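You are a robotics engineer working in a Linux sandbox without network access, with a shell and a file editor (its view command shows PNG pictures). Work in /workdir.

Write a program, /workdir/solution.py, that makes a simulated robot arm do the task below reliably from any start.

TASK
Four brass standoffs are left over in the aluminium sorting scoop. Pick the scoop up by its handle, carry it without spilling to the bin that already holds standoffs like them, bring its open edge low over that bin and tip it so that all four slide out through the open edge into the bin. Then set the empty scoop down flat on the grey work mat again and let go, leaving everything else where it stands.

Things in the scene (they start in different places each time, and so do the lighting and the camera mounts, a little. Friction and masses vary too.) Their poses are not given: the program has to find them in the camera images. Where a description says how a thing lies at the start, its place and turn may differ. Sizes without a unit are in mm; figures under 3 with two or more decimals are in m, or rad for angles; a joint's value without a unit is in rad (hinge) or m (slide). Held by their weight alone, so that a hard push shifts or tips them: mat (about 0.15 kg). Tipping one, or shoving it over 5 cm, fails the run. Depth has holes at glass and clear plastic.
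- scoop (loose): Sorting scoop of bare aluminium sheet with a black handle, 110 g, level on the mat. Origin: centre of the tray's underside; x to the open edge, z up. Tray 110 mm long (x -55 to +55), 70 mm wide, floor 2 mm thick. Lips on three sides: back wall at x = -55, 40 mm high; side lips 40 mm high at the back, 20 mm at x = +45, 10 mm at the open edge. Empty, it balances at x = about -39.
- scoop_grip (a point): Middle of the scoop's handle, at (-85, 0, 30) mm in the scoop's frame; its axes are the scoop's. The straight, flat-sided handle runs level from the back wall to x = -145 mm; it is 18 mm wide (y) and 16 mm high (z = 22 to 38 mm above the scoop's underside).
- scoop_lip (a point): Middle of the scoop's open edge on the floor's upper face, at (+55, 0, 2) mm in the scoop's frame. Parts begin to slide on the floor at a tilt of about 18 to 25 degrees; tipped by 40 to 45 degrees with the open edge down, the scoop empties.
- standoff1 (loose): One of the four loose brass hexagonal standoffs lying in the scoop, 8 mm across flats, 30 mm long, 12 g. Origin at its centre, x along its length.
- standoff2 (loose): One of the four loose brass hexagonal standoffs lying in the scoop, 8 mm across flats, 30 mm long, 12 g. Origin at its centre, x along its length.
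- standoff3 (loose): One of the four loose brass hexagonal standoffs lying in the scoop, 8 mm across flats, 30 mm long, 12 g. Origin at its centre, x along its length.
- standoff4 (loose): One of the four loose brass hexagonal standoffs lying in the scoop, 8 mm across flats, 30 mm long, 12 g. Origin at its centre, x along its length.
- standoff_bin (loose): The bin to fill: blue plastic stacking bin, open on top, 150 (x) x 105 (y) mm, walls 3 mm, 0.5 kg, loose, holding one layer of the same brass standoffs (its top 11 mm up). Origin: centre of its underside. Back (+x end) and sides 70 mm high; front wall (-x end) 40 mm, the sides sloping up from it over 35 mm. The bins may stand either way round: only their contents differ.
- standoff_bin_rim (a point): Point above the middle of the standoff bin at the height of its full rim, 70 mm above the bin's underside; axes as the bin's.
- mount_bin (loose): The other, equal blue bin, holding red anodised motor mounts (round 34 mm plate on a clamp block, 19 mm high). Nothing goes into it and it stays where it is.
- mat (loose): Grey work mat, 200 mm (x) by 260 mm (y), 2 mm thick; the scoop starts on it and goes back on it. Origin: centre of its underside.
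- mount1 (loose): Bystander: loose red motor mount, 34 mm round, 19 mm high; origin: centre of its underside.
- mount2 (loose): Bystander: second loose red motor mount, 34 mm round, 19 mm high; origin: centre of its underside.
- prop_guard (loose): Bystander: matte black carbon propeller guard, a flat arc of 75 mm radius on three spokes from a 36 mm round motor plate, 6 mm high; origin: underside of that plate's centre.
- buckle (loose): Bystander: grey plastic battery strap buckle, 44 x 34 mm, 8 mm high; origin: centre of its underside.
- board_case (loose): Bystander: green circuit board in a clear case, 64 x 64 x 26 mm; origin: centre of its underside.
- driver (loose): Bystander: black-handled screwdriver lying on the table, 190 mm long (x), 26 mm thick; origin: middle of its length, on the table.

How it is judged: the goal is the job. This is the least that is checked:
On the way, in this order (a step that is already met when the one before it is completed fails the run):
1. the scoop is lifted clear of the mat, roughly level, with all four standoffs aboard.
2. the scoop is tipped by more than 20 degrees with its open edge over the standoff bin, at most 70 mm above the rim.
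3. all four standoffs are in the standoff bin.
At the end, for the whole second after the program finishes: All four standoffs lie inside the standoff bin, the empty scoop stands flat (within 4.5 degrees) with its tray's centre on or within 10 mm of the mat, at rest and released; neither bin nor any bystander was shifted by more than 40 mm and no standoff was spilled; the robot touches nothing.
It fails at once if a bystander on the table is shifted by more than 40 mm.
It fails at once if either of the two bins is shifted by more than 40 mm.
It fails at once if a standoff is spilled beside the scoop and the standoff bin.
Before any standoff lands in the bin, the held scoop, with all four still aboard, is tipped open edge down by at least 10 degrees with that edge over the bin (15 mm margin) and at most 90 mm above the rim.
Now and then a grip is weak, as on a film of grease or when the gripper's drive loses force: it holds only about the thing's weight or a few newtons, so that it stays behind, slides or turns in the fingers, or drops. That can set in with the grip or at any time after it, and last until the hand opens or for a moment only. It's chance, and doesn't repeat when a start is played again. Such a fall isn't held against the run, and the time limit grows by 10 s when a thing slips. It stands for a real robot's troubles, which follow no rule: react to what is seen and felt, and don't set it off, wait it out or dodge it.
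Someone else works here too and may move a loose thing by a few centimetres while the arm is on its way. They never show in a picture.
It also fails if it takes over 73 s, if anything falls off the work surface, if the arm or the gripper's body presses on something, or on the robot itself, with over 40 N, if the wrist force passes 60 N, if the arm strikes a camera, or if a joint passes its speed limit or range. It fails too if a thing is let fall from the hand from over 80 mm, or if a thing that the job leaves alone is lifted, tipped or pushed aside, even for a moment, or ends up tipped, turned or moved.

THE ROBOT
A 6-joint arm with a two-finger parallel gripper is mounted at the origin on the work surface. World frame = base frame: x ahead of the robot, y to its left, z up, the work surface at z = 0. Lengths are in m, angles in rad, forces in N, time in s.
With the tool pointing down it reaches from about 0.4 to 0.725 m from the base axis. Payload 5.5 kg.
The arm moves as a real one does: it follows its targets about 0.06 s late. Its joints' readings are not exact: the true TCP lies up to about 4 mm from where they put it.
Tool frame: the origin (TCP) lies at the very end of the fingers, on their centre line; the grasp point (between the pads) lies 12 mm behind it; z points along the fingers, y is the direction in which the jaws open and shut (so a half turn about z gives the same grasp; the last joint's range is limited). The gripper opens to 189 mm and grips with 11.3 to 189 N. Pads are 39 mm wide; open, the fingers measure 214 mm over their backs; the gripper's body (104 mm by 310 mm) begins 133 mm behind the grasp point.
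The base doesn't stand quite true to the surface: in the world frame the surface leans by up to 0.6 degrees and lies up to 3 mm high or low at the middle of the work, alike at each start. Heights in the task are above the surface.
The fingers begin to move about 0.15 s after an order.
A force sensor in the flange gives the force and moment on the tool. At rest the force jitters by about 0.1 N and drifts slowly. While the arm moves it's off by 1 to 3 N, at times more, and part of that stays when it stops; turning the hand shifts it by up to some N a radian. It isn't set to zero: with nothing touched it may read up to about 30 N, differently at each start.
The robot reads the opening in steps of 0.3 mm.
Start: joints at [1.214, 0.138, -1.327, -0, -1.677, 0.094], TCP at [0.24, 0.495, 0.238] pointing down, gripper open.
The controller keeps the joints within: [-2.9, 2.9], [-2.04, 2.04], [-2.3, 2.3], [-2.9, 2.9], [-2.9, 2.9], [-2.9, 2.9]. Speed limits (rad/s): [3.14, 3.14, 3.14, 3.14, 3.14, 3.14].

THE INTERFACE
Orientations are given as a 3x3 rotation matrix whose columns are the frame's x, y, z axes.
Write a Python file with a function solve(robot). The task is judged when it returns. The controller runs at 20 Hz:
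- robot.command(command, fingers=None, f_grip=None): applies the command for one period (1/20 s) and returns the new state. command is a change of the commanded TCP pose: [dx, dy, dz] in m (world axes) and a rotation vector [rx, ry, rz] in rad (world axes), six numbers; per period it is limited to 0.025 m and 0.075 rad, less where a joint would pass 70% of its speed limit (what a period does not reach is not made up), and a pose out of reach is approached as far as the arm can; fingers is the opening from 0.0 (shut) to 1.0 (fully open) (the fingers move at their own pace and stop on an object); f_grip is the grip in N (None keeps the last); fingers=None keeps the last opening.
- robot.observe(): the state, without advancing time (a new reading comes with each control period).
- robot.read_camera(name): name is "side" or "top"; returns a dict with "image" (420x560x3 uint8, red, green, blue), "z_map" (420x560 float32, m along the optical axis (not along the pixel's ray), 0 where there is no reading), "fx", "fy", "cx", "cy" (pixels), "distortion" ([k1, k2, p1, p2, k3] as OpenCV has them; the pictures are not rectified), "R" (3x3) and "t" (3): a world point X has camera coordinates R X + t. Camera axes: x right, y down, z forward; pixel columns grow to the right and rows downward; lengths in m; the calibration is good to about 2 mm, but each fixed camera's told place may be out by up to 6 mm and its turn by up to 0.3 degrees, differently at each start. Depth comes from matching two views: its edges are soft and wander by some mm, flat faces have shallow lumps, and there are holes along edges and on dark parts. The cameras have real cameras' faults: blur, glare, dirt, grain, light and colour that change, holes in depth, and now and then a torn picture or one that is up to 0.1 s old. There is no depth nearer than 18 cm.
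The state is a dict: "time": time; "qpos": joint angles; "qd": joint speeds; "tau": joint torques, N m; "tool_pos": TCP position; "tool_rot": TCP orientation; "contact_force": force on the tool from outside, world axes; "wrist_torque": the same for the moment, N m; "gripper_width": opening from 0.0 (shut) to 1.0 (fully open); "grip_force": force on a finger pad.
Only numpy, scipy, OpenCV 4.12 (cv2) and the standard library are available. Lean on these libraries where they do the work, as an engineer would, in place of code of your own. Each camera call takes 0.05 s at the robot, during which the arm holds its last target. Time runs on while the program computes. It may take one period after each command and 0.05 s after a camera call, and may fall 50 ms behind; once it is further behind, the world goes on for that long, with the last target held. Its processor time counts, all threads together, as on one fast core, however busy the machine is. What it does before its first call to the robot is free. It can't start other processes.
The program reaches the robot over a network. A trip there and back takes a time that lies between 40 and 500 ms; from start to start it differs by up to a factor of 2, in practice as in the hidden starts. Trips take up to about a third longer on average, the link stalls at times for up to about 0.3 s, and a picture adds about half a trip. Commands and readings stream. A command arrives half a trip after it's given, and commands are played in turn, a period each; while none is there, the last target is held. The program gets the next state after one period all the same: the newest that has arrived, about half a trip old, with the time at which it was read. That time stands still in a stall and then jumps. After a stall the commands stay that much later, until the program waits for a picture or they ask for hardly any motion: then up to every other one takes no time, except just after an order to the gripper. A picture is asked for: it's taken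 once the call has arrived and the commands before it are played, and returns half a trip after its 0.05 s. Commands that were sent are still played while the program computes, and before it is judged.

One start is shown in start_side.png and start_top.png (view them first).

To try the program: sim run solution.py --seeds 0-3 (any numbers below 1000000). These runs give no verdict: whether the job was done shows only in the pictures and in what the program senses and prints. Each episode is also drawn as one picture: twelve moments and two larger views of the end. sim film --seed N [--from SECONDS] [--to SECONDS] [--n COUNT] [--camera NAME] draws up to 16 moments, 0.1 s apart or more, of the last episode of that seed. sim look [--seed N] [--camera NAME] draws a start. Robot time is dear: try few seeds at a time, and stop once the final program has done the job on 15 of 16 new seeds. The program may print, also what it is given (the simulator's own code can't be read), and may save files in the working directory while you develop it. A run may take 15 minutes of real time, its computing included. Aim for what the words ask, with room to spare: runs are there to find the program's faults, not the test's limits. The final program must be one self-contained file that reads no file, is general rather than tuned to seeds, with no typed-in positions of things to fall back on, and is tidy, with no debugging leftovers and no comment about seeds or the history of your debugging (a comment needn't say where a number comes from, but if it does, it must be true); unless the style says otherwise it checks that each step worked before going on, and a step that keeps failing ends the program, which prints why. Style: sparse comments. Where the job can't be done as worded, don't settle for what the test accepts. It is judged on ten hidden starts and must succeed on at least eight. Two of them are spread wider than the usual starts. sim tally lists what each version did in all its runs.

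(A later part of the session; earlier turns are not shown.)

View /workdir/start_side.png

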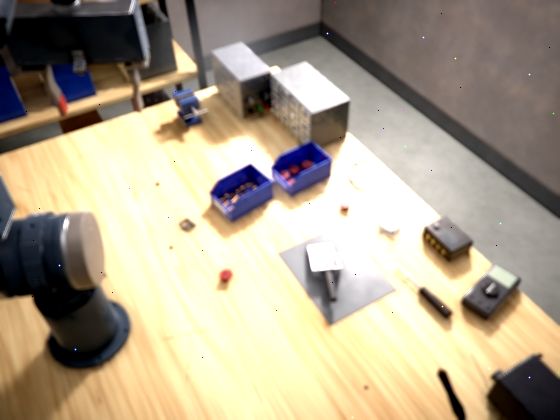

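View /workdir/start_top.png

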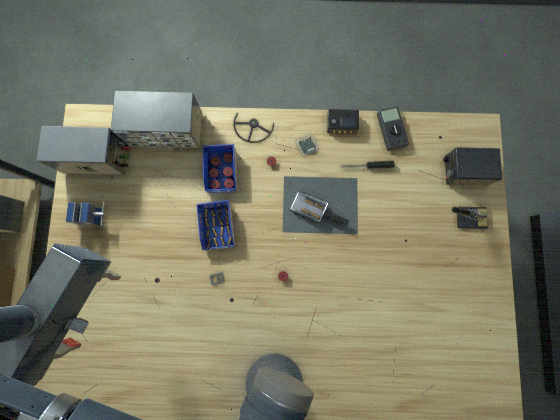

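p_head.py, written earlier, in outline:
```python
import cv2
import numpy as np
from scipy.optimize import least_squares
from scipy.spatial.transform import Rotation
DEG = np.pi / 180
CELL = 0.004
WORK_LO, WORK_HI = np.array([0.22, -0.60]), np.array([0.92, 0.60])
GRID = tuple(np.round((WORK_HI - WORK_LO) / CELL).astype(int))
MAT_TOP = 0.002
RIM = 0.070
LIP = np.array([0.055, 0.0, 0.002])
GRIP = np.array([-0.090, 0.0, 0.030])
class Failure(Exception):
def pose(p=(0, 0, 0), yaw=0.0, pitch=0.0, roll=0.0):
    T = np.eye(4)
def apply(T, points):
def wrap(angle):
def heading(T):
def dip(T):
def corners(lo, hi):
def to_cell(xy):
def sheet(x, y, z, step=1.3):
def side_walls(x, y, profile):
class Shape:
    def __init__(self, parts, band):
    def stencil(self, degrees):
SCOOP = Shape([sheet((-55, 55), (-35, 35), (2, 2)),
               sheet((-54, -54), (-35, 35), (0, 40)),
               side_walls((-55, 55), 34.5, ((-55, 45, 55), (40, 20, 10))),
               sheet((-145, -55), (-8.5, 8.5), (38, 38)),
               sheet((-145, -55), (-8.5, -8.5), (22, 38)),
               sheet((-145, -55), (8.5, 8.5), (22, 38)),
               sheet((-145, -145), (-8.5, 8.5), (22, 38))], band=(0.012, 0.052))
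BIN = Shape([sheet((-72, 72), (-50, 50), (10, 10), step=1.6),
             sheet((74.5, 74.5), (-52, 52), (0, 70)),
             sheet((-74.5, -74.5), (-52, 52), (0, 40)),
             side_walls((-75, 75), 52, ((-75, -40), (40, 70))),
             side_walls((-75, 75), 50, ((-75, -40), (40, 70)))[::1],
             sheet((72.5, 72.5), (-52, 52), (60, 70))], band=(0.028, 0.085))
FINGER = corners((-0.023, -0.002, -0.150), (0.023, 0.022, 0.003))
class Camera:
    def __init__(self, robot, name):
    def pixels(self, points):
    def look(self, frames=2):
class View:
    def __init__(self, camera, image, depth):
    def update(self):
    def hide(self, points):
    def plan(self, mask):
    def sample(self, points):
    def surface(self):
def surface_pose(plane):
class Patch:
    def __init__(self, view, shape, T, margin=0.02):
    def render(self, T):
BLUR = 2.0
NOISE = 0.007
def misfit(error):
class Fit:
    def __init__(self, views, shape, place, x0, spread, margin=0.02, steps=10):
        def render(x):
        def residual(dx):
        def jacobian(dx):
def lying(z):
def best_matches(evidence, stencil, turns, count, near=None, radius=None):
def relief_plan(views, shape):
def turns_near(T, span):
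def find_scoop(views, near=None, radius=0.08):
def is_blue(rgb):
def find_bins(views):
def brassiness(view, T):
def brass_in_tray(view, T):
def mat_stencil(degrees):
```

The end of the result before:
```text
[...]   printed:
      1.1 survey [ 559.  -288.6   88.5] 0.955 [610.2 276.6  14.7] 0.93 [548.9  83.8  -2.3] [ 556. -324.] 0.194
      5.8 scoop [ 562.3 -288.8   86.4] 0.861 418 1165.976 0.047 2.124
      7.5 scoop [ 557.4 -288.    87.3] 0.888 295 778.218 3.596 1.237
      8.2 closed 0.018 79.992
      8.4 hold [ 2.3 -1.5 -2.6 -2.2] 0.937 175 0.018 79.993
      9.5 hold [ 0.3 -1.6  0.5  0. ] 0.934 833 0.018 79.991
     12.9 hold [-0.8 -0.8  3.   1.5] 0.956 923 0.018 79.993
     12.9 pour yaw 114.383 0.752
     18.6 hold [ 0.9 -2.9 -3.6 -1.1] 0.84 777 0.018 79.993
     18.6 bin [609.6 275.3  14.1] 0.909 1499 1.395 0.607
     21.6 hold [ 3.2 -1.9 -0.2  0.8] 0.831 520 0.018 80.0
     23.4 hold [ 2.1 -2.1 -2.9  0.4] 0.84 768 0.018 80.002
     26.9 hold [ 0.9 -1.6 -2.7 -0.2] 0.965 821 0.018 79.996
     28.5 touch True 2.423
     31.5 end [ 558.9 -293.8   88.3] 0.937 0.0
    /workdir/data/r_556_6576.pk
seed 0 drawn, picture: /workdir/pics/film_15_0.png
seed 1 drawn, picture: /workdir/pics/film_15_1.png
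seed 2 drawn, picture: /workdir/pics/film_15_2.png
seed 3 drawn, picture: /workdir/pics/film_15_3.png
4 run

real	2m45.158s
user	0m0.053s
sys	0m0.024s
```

View /workdir/pics/film_15_1.png

```bash
cd /workdir; sim film --seed 2 --from 16.5 --to 20 --n 12; cat > sh.py <<'E'
import pickle,sys,cv2,numpy as np
from p_head import apply
D=pickle.load(open(sys.argv[1],'rb')); a=int(sys.argv[2]) if len(sys.argv)>2 else 8
T=[]
for n,c,s in D['shots'][a:a+24]:
    p=c['R']@(s['tool_pos']+[0,.04,0])+c['t']; u=int(np.clip(p[0]/p[2]*c['fx']+c['cx'],60,500)); v=int(np.clip(p[1]/p[2]*c['fy']+c['cy'],60,360))
    im=cv2.resize(c['image'][v-60:v+60,u-60:u+60,::-1],(300,300),interpolation=cv2.INTER_CUBIC); cv2.putText(im,'%.1f'%s['time'],(3,18),0,.6,(0,0,255),2); T.append(im)
while len(T)%6: T.append(T[0]*0)
cv2.imwrite('pics/sh.png',np.vstack([np.hstack(T[i:i+6]) for i in range(0,len(T),6)]))
E
python3 sh.py data/r_588_6575.pk
python3 - <<'E'
import pickle,numpy as np
np.set_printoptions(precision=3,suppress=True,linewidth=150)
D=pickle.load(open('/workdir/data/r_480_6578.pk','rb'))
for s in D['states']:
    if 7.7<s['time']<10.2 or 25<s['time']<27.5: print(round(s['time'],2),s['tool_pos']*1000,s['contact_force'],s['wrist_torque'],round(s['gripper_width']*189,1),round(s['grip_force'],1))
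E
```

View /workdir/pics/sh.png

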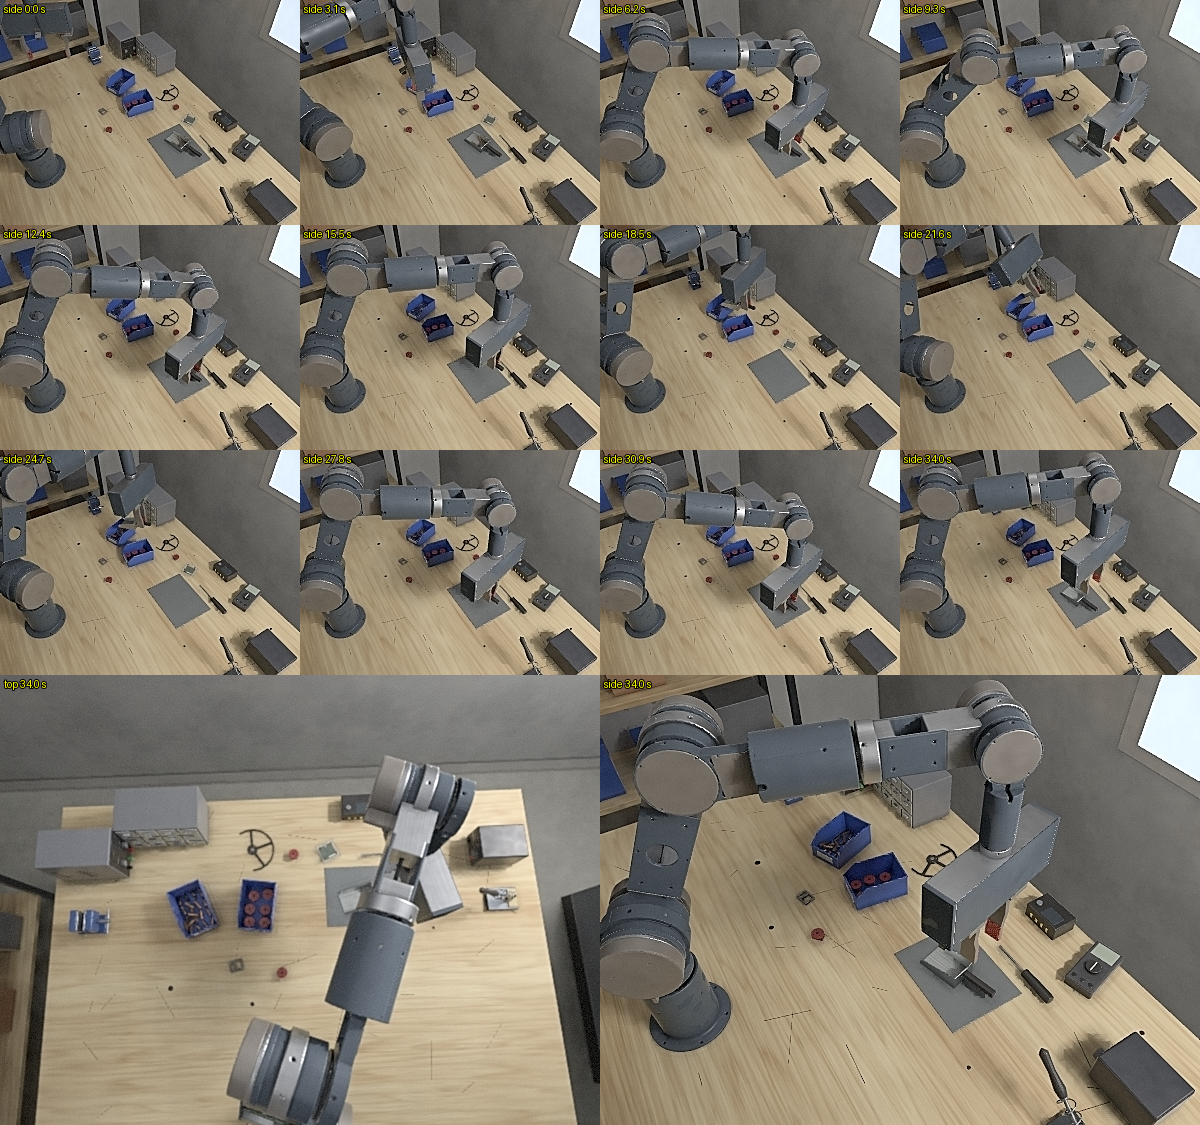

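```text
picture: /workdir/pics/part_0_2.png
7.98 [ 443.092 -279.345   22.274] [ -2.93   -2.101 -11.336] [ 0.002 -0.163  0.06 ] 70.1 0.0
8.04 [ 443.084 -279.351   22.269] [ -2.906  -2.041 -11.064] [-0.003 -0.188  0.049] 70.1 0.0
8.08 [ 443.088 -279.346   22.272] [ -3.151  -1.978 -11.074] [ 0.012 -0.183  0.049] 70.1 0.0
8.14 [ 443.091 -279.347   22.277] [ -3.065  -2.006 -11.11 ] [-0.017 -0.185  0.033] 70.1 0.0
8.19 [ 443.094 -279.342   22.271] [ -2.548  -2.042 -11.397] [-0.006 -0.171  0.044] 65.2 0.0
8.22 [ 443.08  -279.341   22.27 ] [ -2.963  -2.316 -11.17 ] [ 0.011 -0.174  0.034] 57.7 0.0
8.28 [ 443.077 -279.352   22.268] [ -2.672  -2.104 -11.133] [-0.012 -0.167  0.045] 42.3 0.0
8.34 [ 443.082 -279.344   22.262] [ -3.341  -2.331 -11.423] [-0.024 -0.071  0.035] 25.2 0.1
8.39 [ 443.164 -279.387   22.3  ] [-2.804 -2.672 -9.366] [-0.018 -0.319 -0.002] 17.7 79.8
8.43 [ 443.146 -279.397   22.265] [-2.027 -2.534 -8.404] [ 0.052 -0.331  0.025] 17.7 79.9
8.49 [ 443.159 -279.395   22.278] [-2.327 -2.243 -8.82 ] [ 0.086 -0.183  0.038] 17.7 79.9
8.54 [ 443.168 -279.393   22.283] [-2.494 -2.108 -8.652] [ 0.115 -0.209  0.019] 17.7 80.0
8.89 [ 443.152 -279.394   22.272] [-2.578 -2.112 -8.691] [ 0.112 -0.216  0.021] 17.7 80.0
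8.94 [ 443.16  -279.381   22.276] [-2.494 -2.274 -8.692] [ 0.103 -0.21   0.021] 17.7 79.9
8.99 [ 443.155 -279.395   22.281] [-2.631 -2.13  -8.67 ] [ 0.147 -0.202  0.032] 17.7 80.0
9.03 [ 443.157 -279.388   22.276] [-2.754 -2.133 -8.912] [ 0.134 -0.199  0.042] 17.7 79.9
9.08 [ 442.986 -279.305   22.286] [-0.53  -3.243 -9.813] [-0.1   -0.559  0.   ] 17.7 79.9
9.13 [ 441.574 -278.605   22.465] [ -1.933  -3.233 -14.05 ] [-0.137 -0.279  0.052] 17.7 80.0
9.18 [ 439.997 -277.817   23.073] [ -3.841  -1.792 -15.64 ] [-0.03   0.018  0.056] 17.7 79.9
9.24 [ 439.183 -277.417   25.849] [ -3.265  -1.433 -14.811] [-0.04  -0.068  0.037] 17.7 80.0
9.28 [ 439.716 -277.672   28.366] [ -2.733  -2.577 -12.83 ] [-0.101 -0.149  0.045] 17.7 80.0
9.32 [ 440.389 -278.015   30.812] [ -2.26   -2.085 -13.29 ] [-0.115 -0.197  0.052] 17.7 80.0
9.38 [ 441.172 -278.408   34.232] [ -3.4    -1.965 -12.364] [-0.118 -0.201  0.044] 17.7 80.0
9.43 [ 441.693 -278.672   36.885] [ -2.141  -1.328 -11.897] [-0.086 -0.193  0.051] 17.7 80.0
9.49 [ 442.172 -278.923   39.38 ] [ -2.884  -2.391 -12.46 ] [-0.093 -0.179  0.045] 17.7 80.0
9.54 [ 442.472 -279.063   40.894] [ -3.005  -2.667 -12.713] [-0.103 -0.186  0.046] 17.7 80.0
9.59 [ 442.692 -279.167   41.745] [ -3.265  -2.401 -12.412] [-0.088 -0.19   0.06 ] 17.7 80.0
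9.96 [ 442.87  -279.512   42.265] [ -3.16   -2.104 -13.323] [-0.101 -0.164  0.043] 17.7 80.0
10.01 [ 442.878 -279.531   42.303] [ -3.05   -2.008 -13.473] [-0.11  -0.183  0.047] 17.7 80.0
10.06 [ 442.79  -279.498   42.855] [ -2.839  -2.081 -14.664] [-0.091 -0.184  0.04 ] 17.7 80.0
10.11 [ 442.675 -279.445   44.798] [ -2.693  -2.388 -15.916] [-0.089 -0.176  0.047] 17.7 80.0
10.17 [ 442.622 -279.422   48.931] [ -2.588  -2.27  -14.196] [-0.086 -0.186  0.038] 17.7 80.0
25.02 [ 465.072 -289.928   42.355] [ -2.705  -2.181 -11.623] [-0.053 -0.171  0.043] 17.7 80.0
25.06 [ 465.085 -289.921   42.357] [ -2.633  -2.336 -11.676] [-0.076 -0.128  0.05 ] 17.7 80.0
25.06 [ 465.085 -289.921   42.357] [ -2.633  -2.336 -11.676] [-0.076 -0.128  0.05 ] 17.7 80.0
25.06 [ 465.085 -289.921   42.357] [ -2.633  -2.336 -11.676] [-0.076 -0.128  0.05 ] 17.7 80.0
25.22 [ 465.081 -289.922   42.362] [ -2.575  -2.11  -11.772] [-0.061 -0.172  0.047] 17.7 80.0
25.26 [ 465.074 -289.924   42.355] [ -2.527  -2.193 -11.547] [-0.053 -0.153  0.052] 17.7 80.0
25.32 [ 465.1   -289.918   42.35 ] [ -3.762  -1.943 -11.954] [ 0.009 -0.055  0.063] 17.7 80.0
25.36 [ 465.328 -290.048   42.317] [ -2.193  -3.004 -10.741] [-0.168 -0.293  0.045] 17.7 80.0
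25.41 [ 465.267 -290.018   41.954] [ -3.159  -1.989 -11.978] [-0.049 -0.147  0.042] 17.7 80.0
25.45 [ 465.198 -289.966   41.665] [ -3.214  -2.09  -12.25 ] [-0.036 -0.143  0.038] 17.7 80.0
25.52 [ 465.22  -289.988   41.144] [ -3.204  -2.282 -11.482] [-0.05  -0.127  0.04 ] 17.7 80.0
25.56 [ 465.198 -289.982   40.616] [ -2.946  -2.596 -11.122] [-0.068 -0.15   0.039] 17.7 80.0
25.61 [ 465.174 -289.964   39.909] [ -3.105  -2.098 -11.547] [-0.054 -0.149  0.065] 17.7 80.0
25.67 [ 465.145 -289.941   38.999] [ -2.794  -2.196 -11.706] [-0.057 -0.166  0.04 ] 17.7 80.0
25.7 [ 465.129 -289.928   38.453] [ -3.317  -2.241 -11.642] [-0.045 -0.161  0.058] 17.7 80.0
25.77 [ 465.115 -289.939   37.308] [ -2.55   -2.154 -11.878] [-0.061 -0.16   0.043] 17.7 80.0
25.82 [ 465.109 -289.929   36.42 ] [ -2.653  -1.887 -12.283] [-0.061 -0.146  0.037] 17.7 80.0
25.86 [ 465.097 -289.934   35.646] [ -2.604  -2.317 -12.228] [-0.056 -0.174  0.067] 17.7 80.0
25.91 [ 465.101 -289.93    34.7  ] [ -2.497  -2.337 -12.35 ] [-0.067 -0.167  0.038] 17.7 80.0
25.97 [ 465.096 -289.927   33.57 ] [ -2.889  -2.241 -11.881] [-0.06  -0.161  0.038] 17.7 80.0
26.02 [ 465.095 -289.923   32.595] [ -2.586  -2.086 -11.586] [-0.06  -0.172  0.037] 17.7 80.0
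26.07 [ 465.096 -289.918   31.593] [ -2.639  -1.987 -11.809] [-0.062 -0.157  0.043] 17.7 80.0
26.11 [ 465.09  -289.92    30.772] [ -2.717  -2.603 -12.042] [-0.072 -0.152  0.046] 17.7 80.0
26.16 [ 465.097 -289.918   29.787] [ -2.956  -2.421 -12.385] [-0.06  -0.15   0.068] 17.7 80.0
26.22 [ 465.096 -289.913   28.643] [ -3.047  -2.081 -12.223] [-0.065 -0.154  0.037] 17.7 80.0
26.26 [ 465.103 -289.928   27.837] [ -3.185  -2.5   -12.344] [-0.066 -0.152  0.055] 17.7 80.0
26.31 [ 465.114 -289.933   26.905] [ -3.379  -2.623 -12.763] [-0.082 -0.175  0.047] 17.7 80.0
26.37 [ 465.104 -289.917   25.831] [ -3.243  -2.215 -12.897] [-0.039 -0.167  0.034] 17.7 80.0
26.37 [ 465.104 -289.917   25.831] [ -3.243  -2.215 -12.897] [-0.039 -0.167  0.034] 17.7 80.0
26.37 [ 465.104 -289.917   25.831] [ -3.243  -2.215 -12.897] [-0.039 -0.167  0.034] 17.7 80.0
26.37 [ 465.104 -289.917   25.831] [ -3.243  -2.215 -12.897] [-0.039 -0.167  0.034] 17.7 80.0
26.56 [ 465.119 -289.935   22.75 ] [ -3.293  -3.44  -10.796] [ 0.074 -0.149  0.064] 17.7 80.0
26.6 [ 465.178 -289.962   22.558] [-3.699 -3.4   -8.013] [ 0.312 -0.01   0.117] 17.7 80.0
26.65 [ 465.234 -290.014   22.329] [-4.452 -3.854 -1.128] [0.482 0.367 0.141] 17.7 80.0
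26.71 [ 465.308 -290.066   22.167] [-6.788 -2.372 10.12 ] [1.088 1.27  0.175] 17.7 80.0
26.75 [ 465.33  -290.084   22.081] [-8.373 -2.743 15.384] [1.025 1.673 0.182] 17.7 80.0
26.8 [ 465.399 -290.146   22.004] [-10.735  -3.714  19.922] [0.791 2.175 0.252] 17.7 80.0
26.87 [ 465.533 -290.239   21.831] [-12.067  -5.42   21.579] [0.189 2.469 0.288] 17.7 80.0
26.91 [ 465.603 -290.284   21.712] [-12.179  -5.708  22.133] [0.044 2.493 0.334] 17.7 80.0
26.96 [ 465.624 -290.295   21.698] [-13.129  -5.294  22.984] [0.22  2.654 0.343] 17.7 80.0
27.02 [ 465.63  -290.299   21.707] [-12.976  -5.562  22.815] [0.227 2.643 0.334] 17.7 80.0
27.07 [ 465.802 -290.288   20.774] [ -4.056  -3.74  -11.821] [-0.199 -0.11   0.07 ] 24.3 0.0
27.12 [ 465.537 -290.125   20.088] [ -3.344  -1.627 -11.762] [ 0.074 -0.23   0.078] 36.4 0.0
27.16 [ 465.301 -290.012   19.807] [ -2.876  -1.666 -11.469] [ 0.043 -0.199  0.068] 47.9 0.0
27.21 [ 465.179 -289.956   19.659] [ -2.719  -2.055 -11.224] [ 0.044 -0.19   0.032] 61.3 0.0
27.27 [ 465.128 -289.938   19.586] [ -3.212  -2.475 -11.084] [-0.042 -0.164  0.066] 67.5 0.0
27.31 [ 465.116 -289.935   19.575] [ -3.103  -2.334 -10.783] [-0.024 -0.164  0.053] 68.8 0.0
27.37 [ 465.108 -289.921   19.562] [ -3.257  -2.062 -10.81 ] [ 0.002 -0.182  0.041] 69.8 0.0
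27.42 [ 465.11  -289.936   19.564] [ -3.403  -2.212 -11.214] [-0.003 -0.188  0.057] 69.8 0.0
27.47 [ 465.111 -289.932   19.564] [ -3.107  -2.548 -10.852] [-0.013 -0.176  0.047] 69.8 0.0
```

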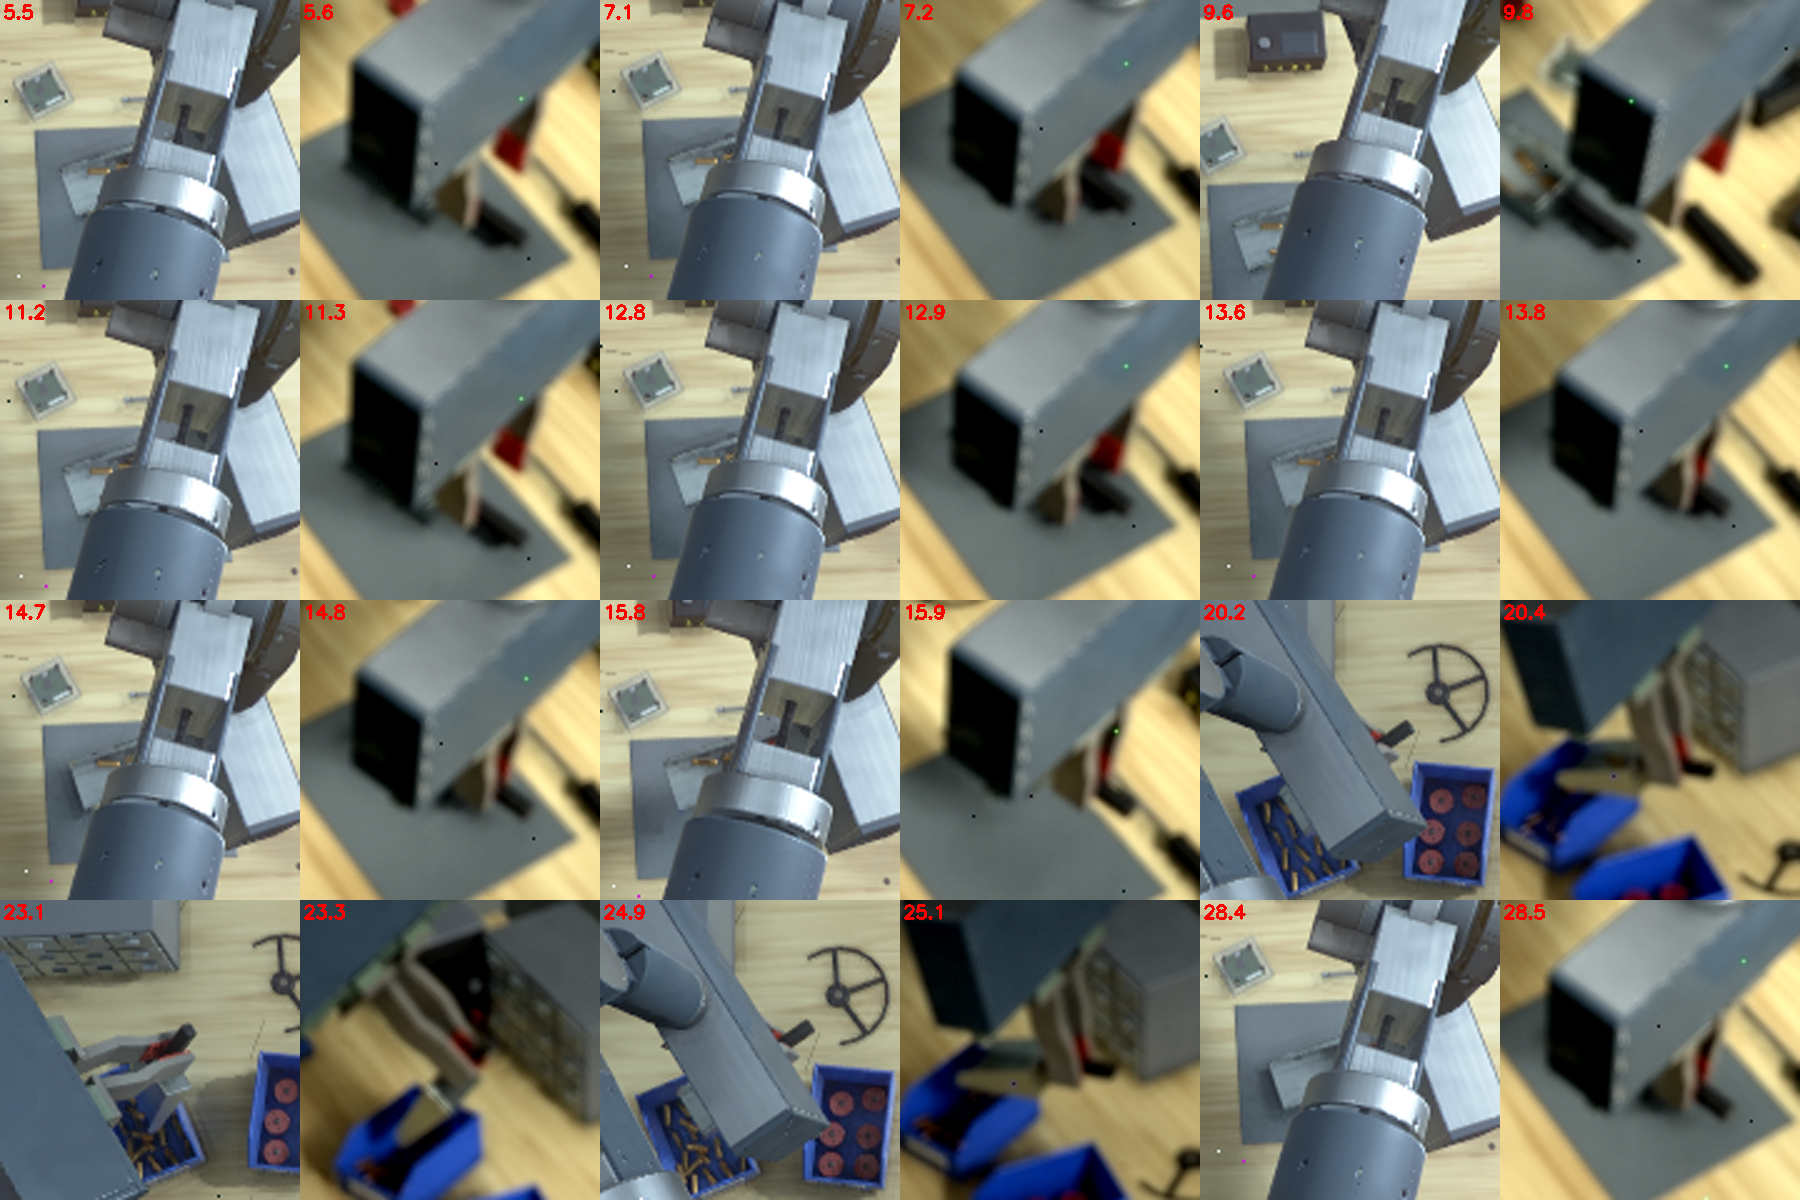

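View /workdir/pics/part_0_2.png

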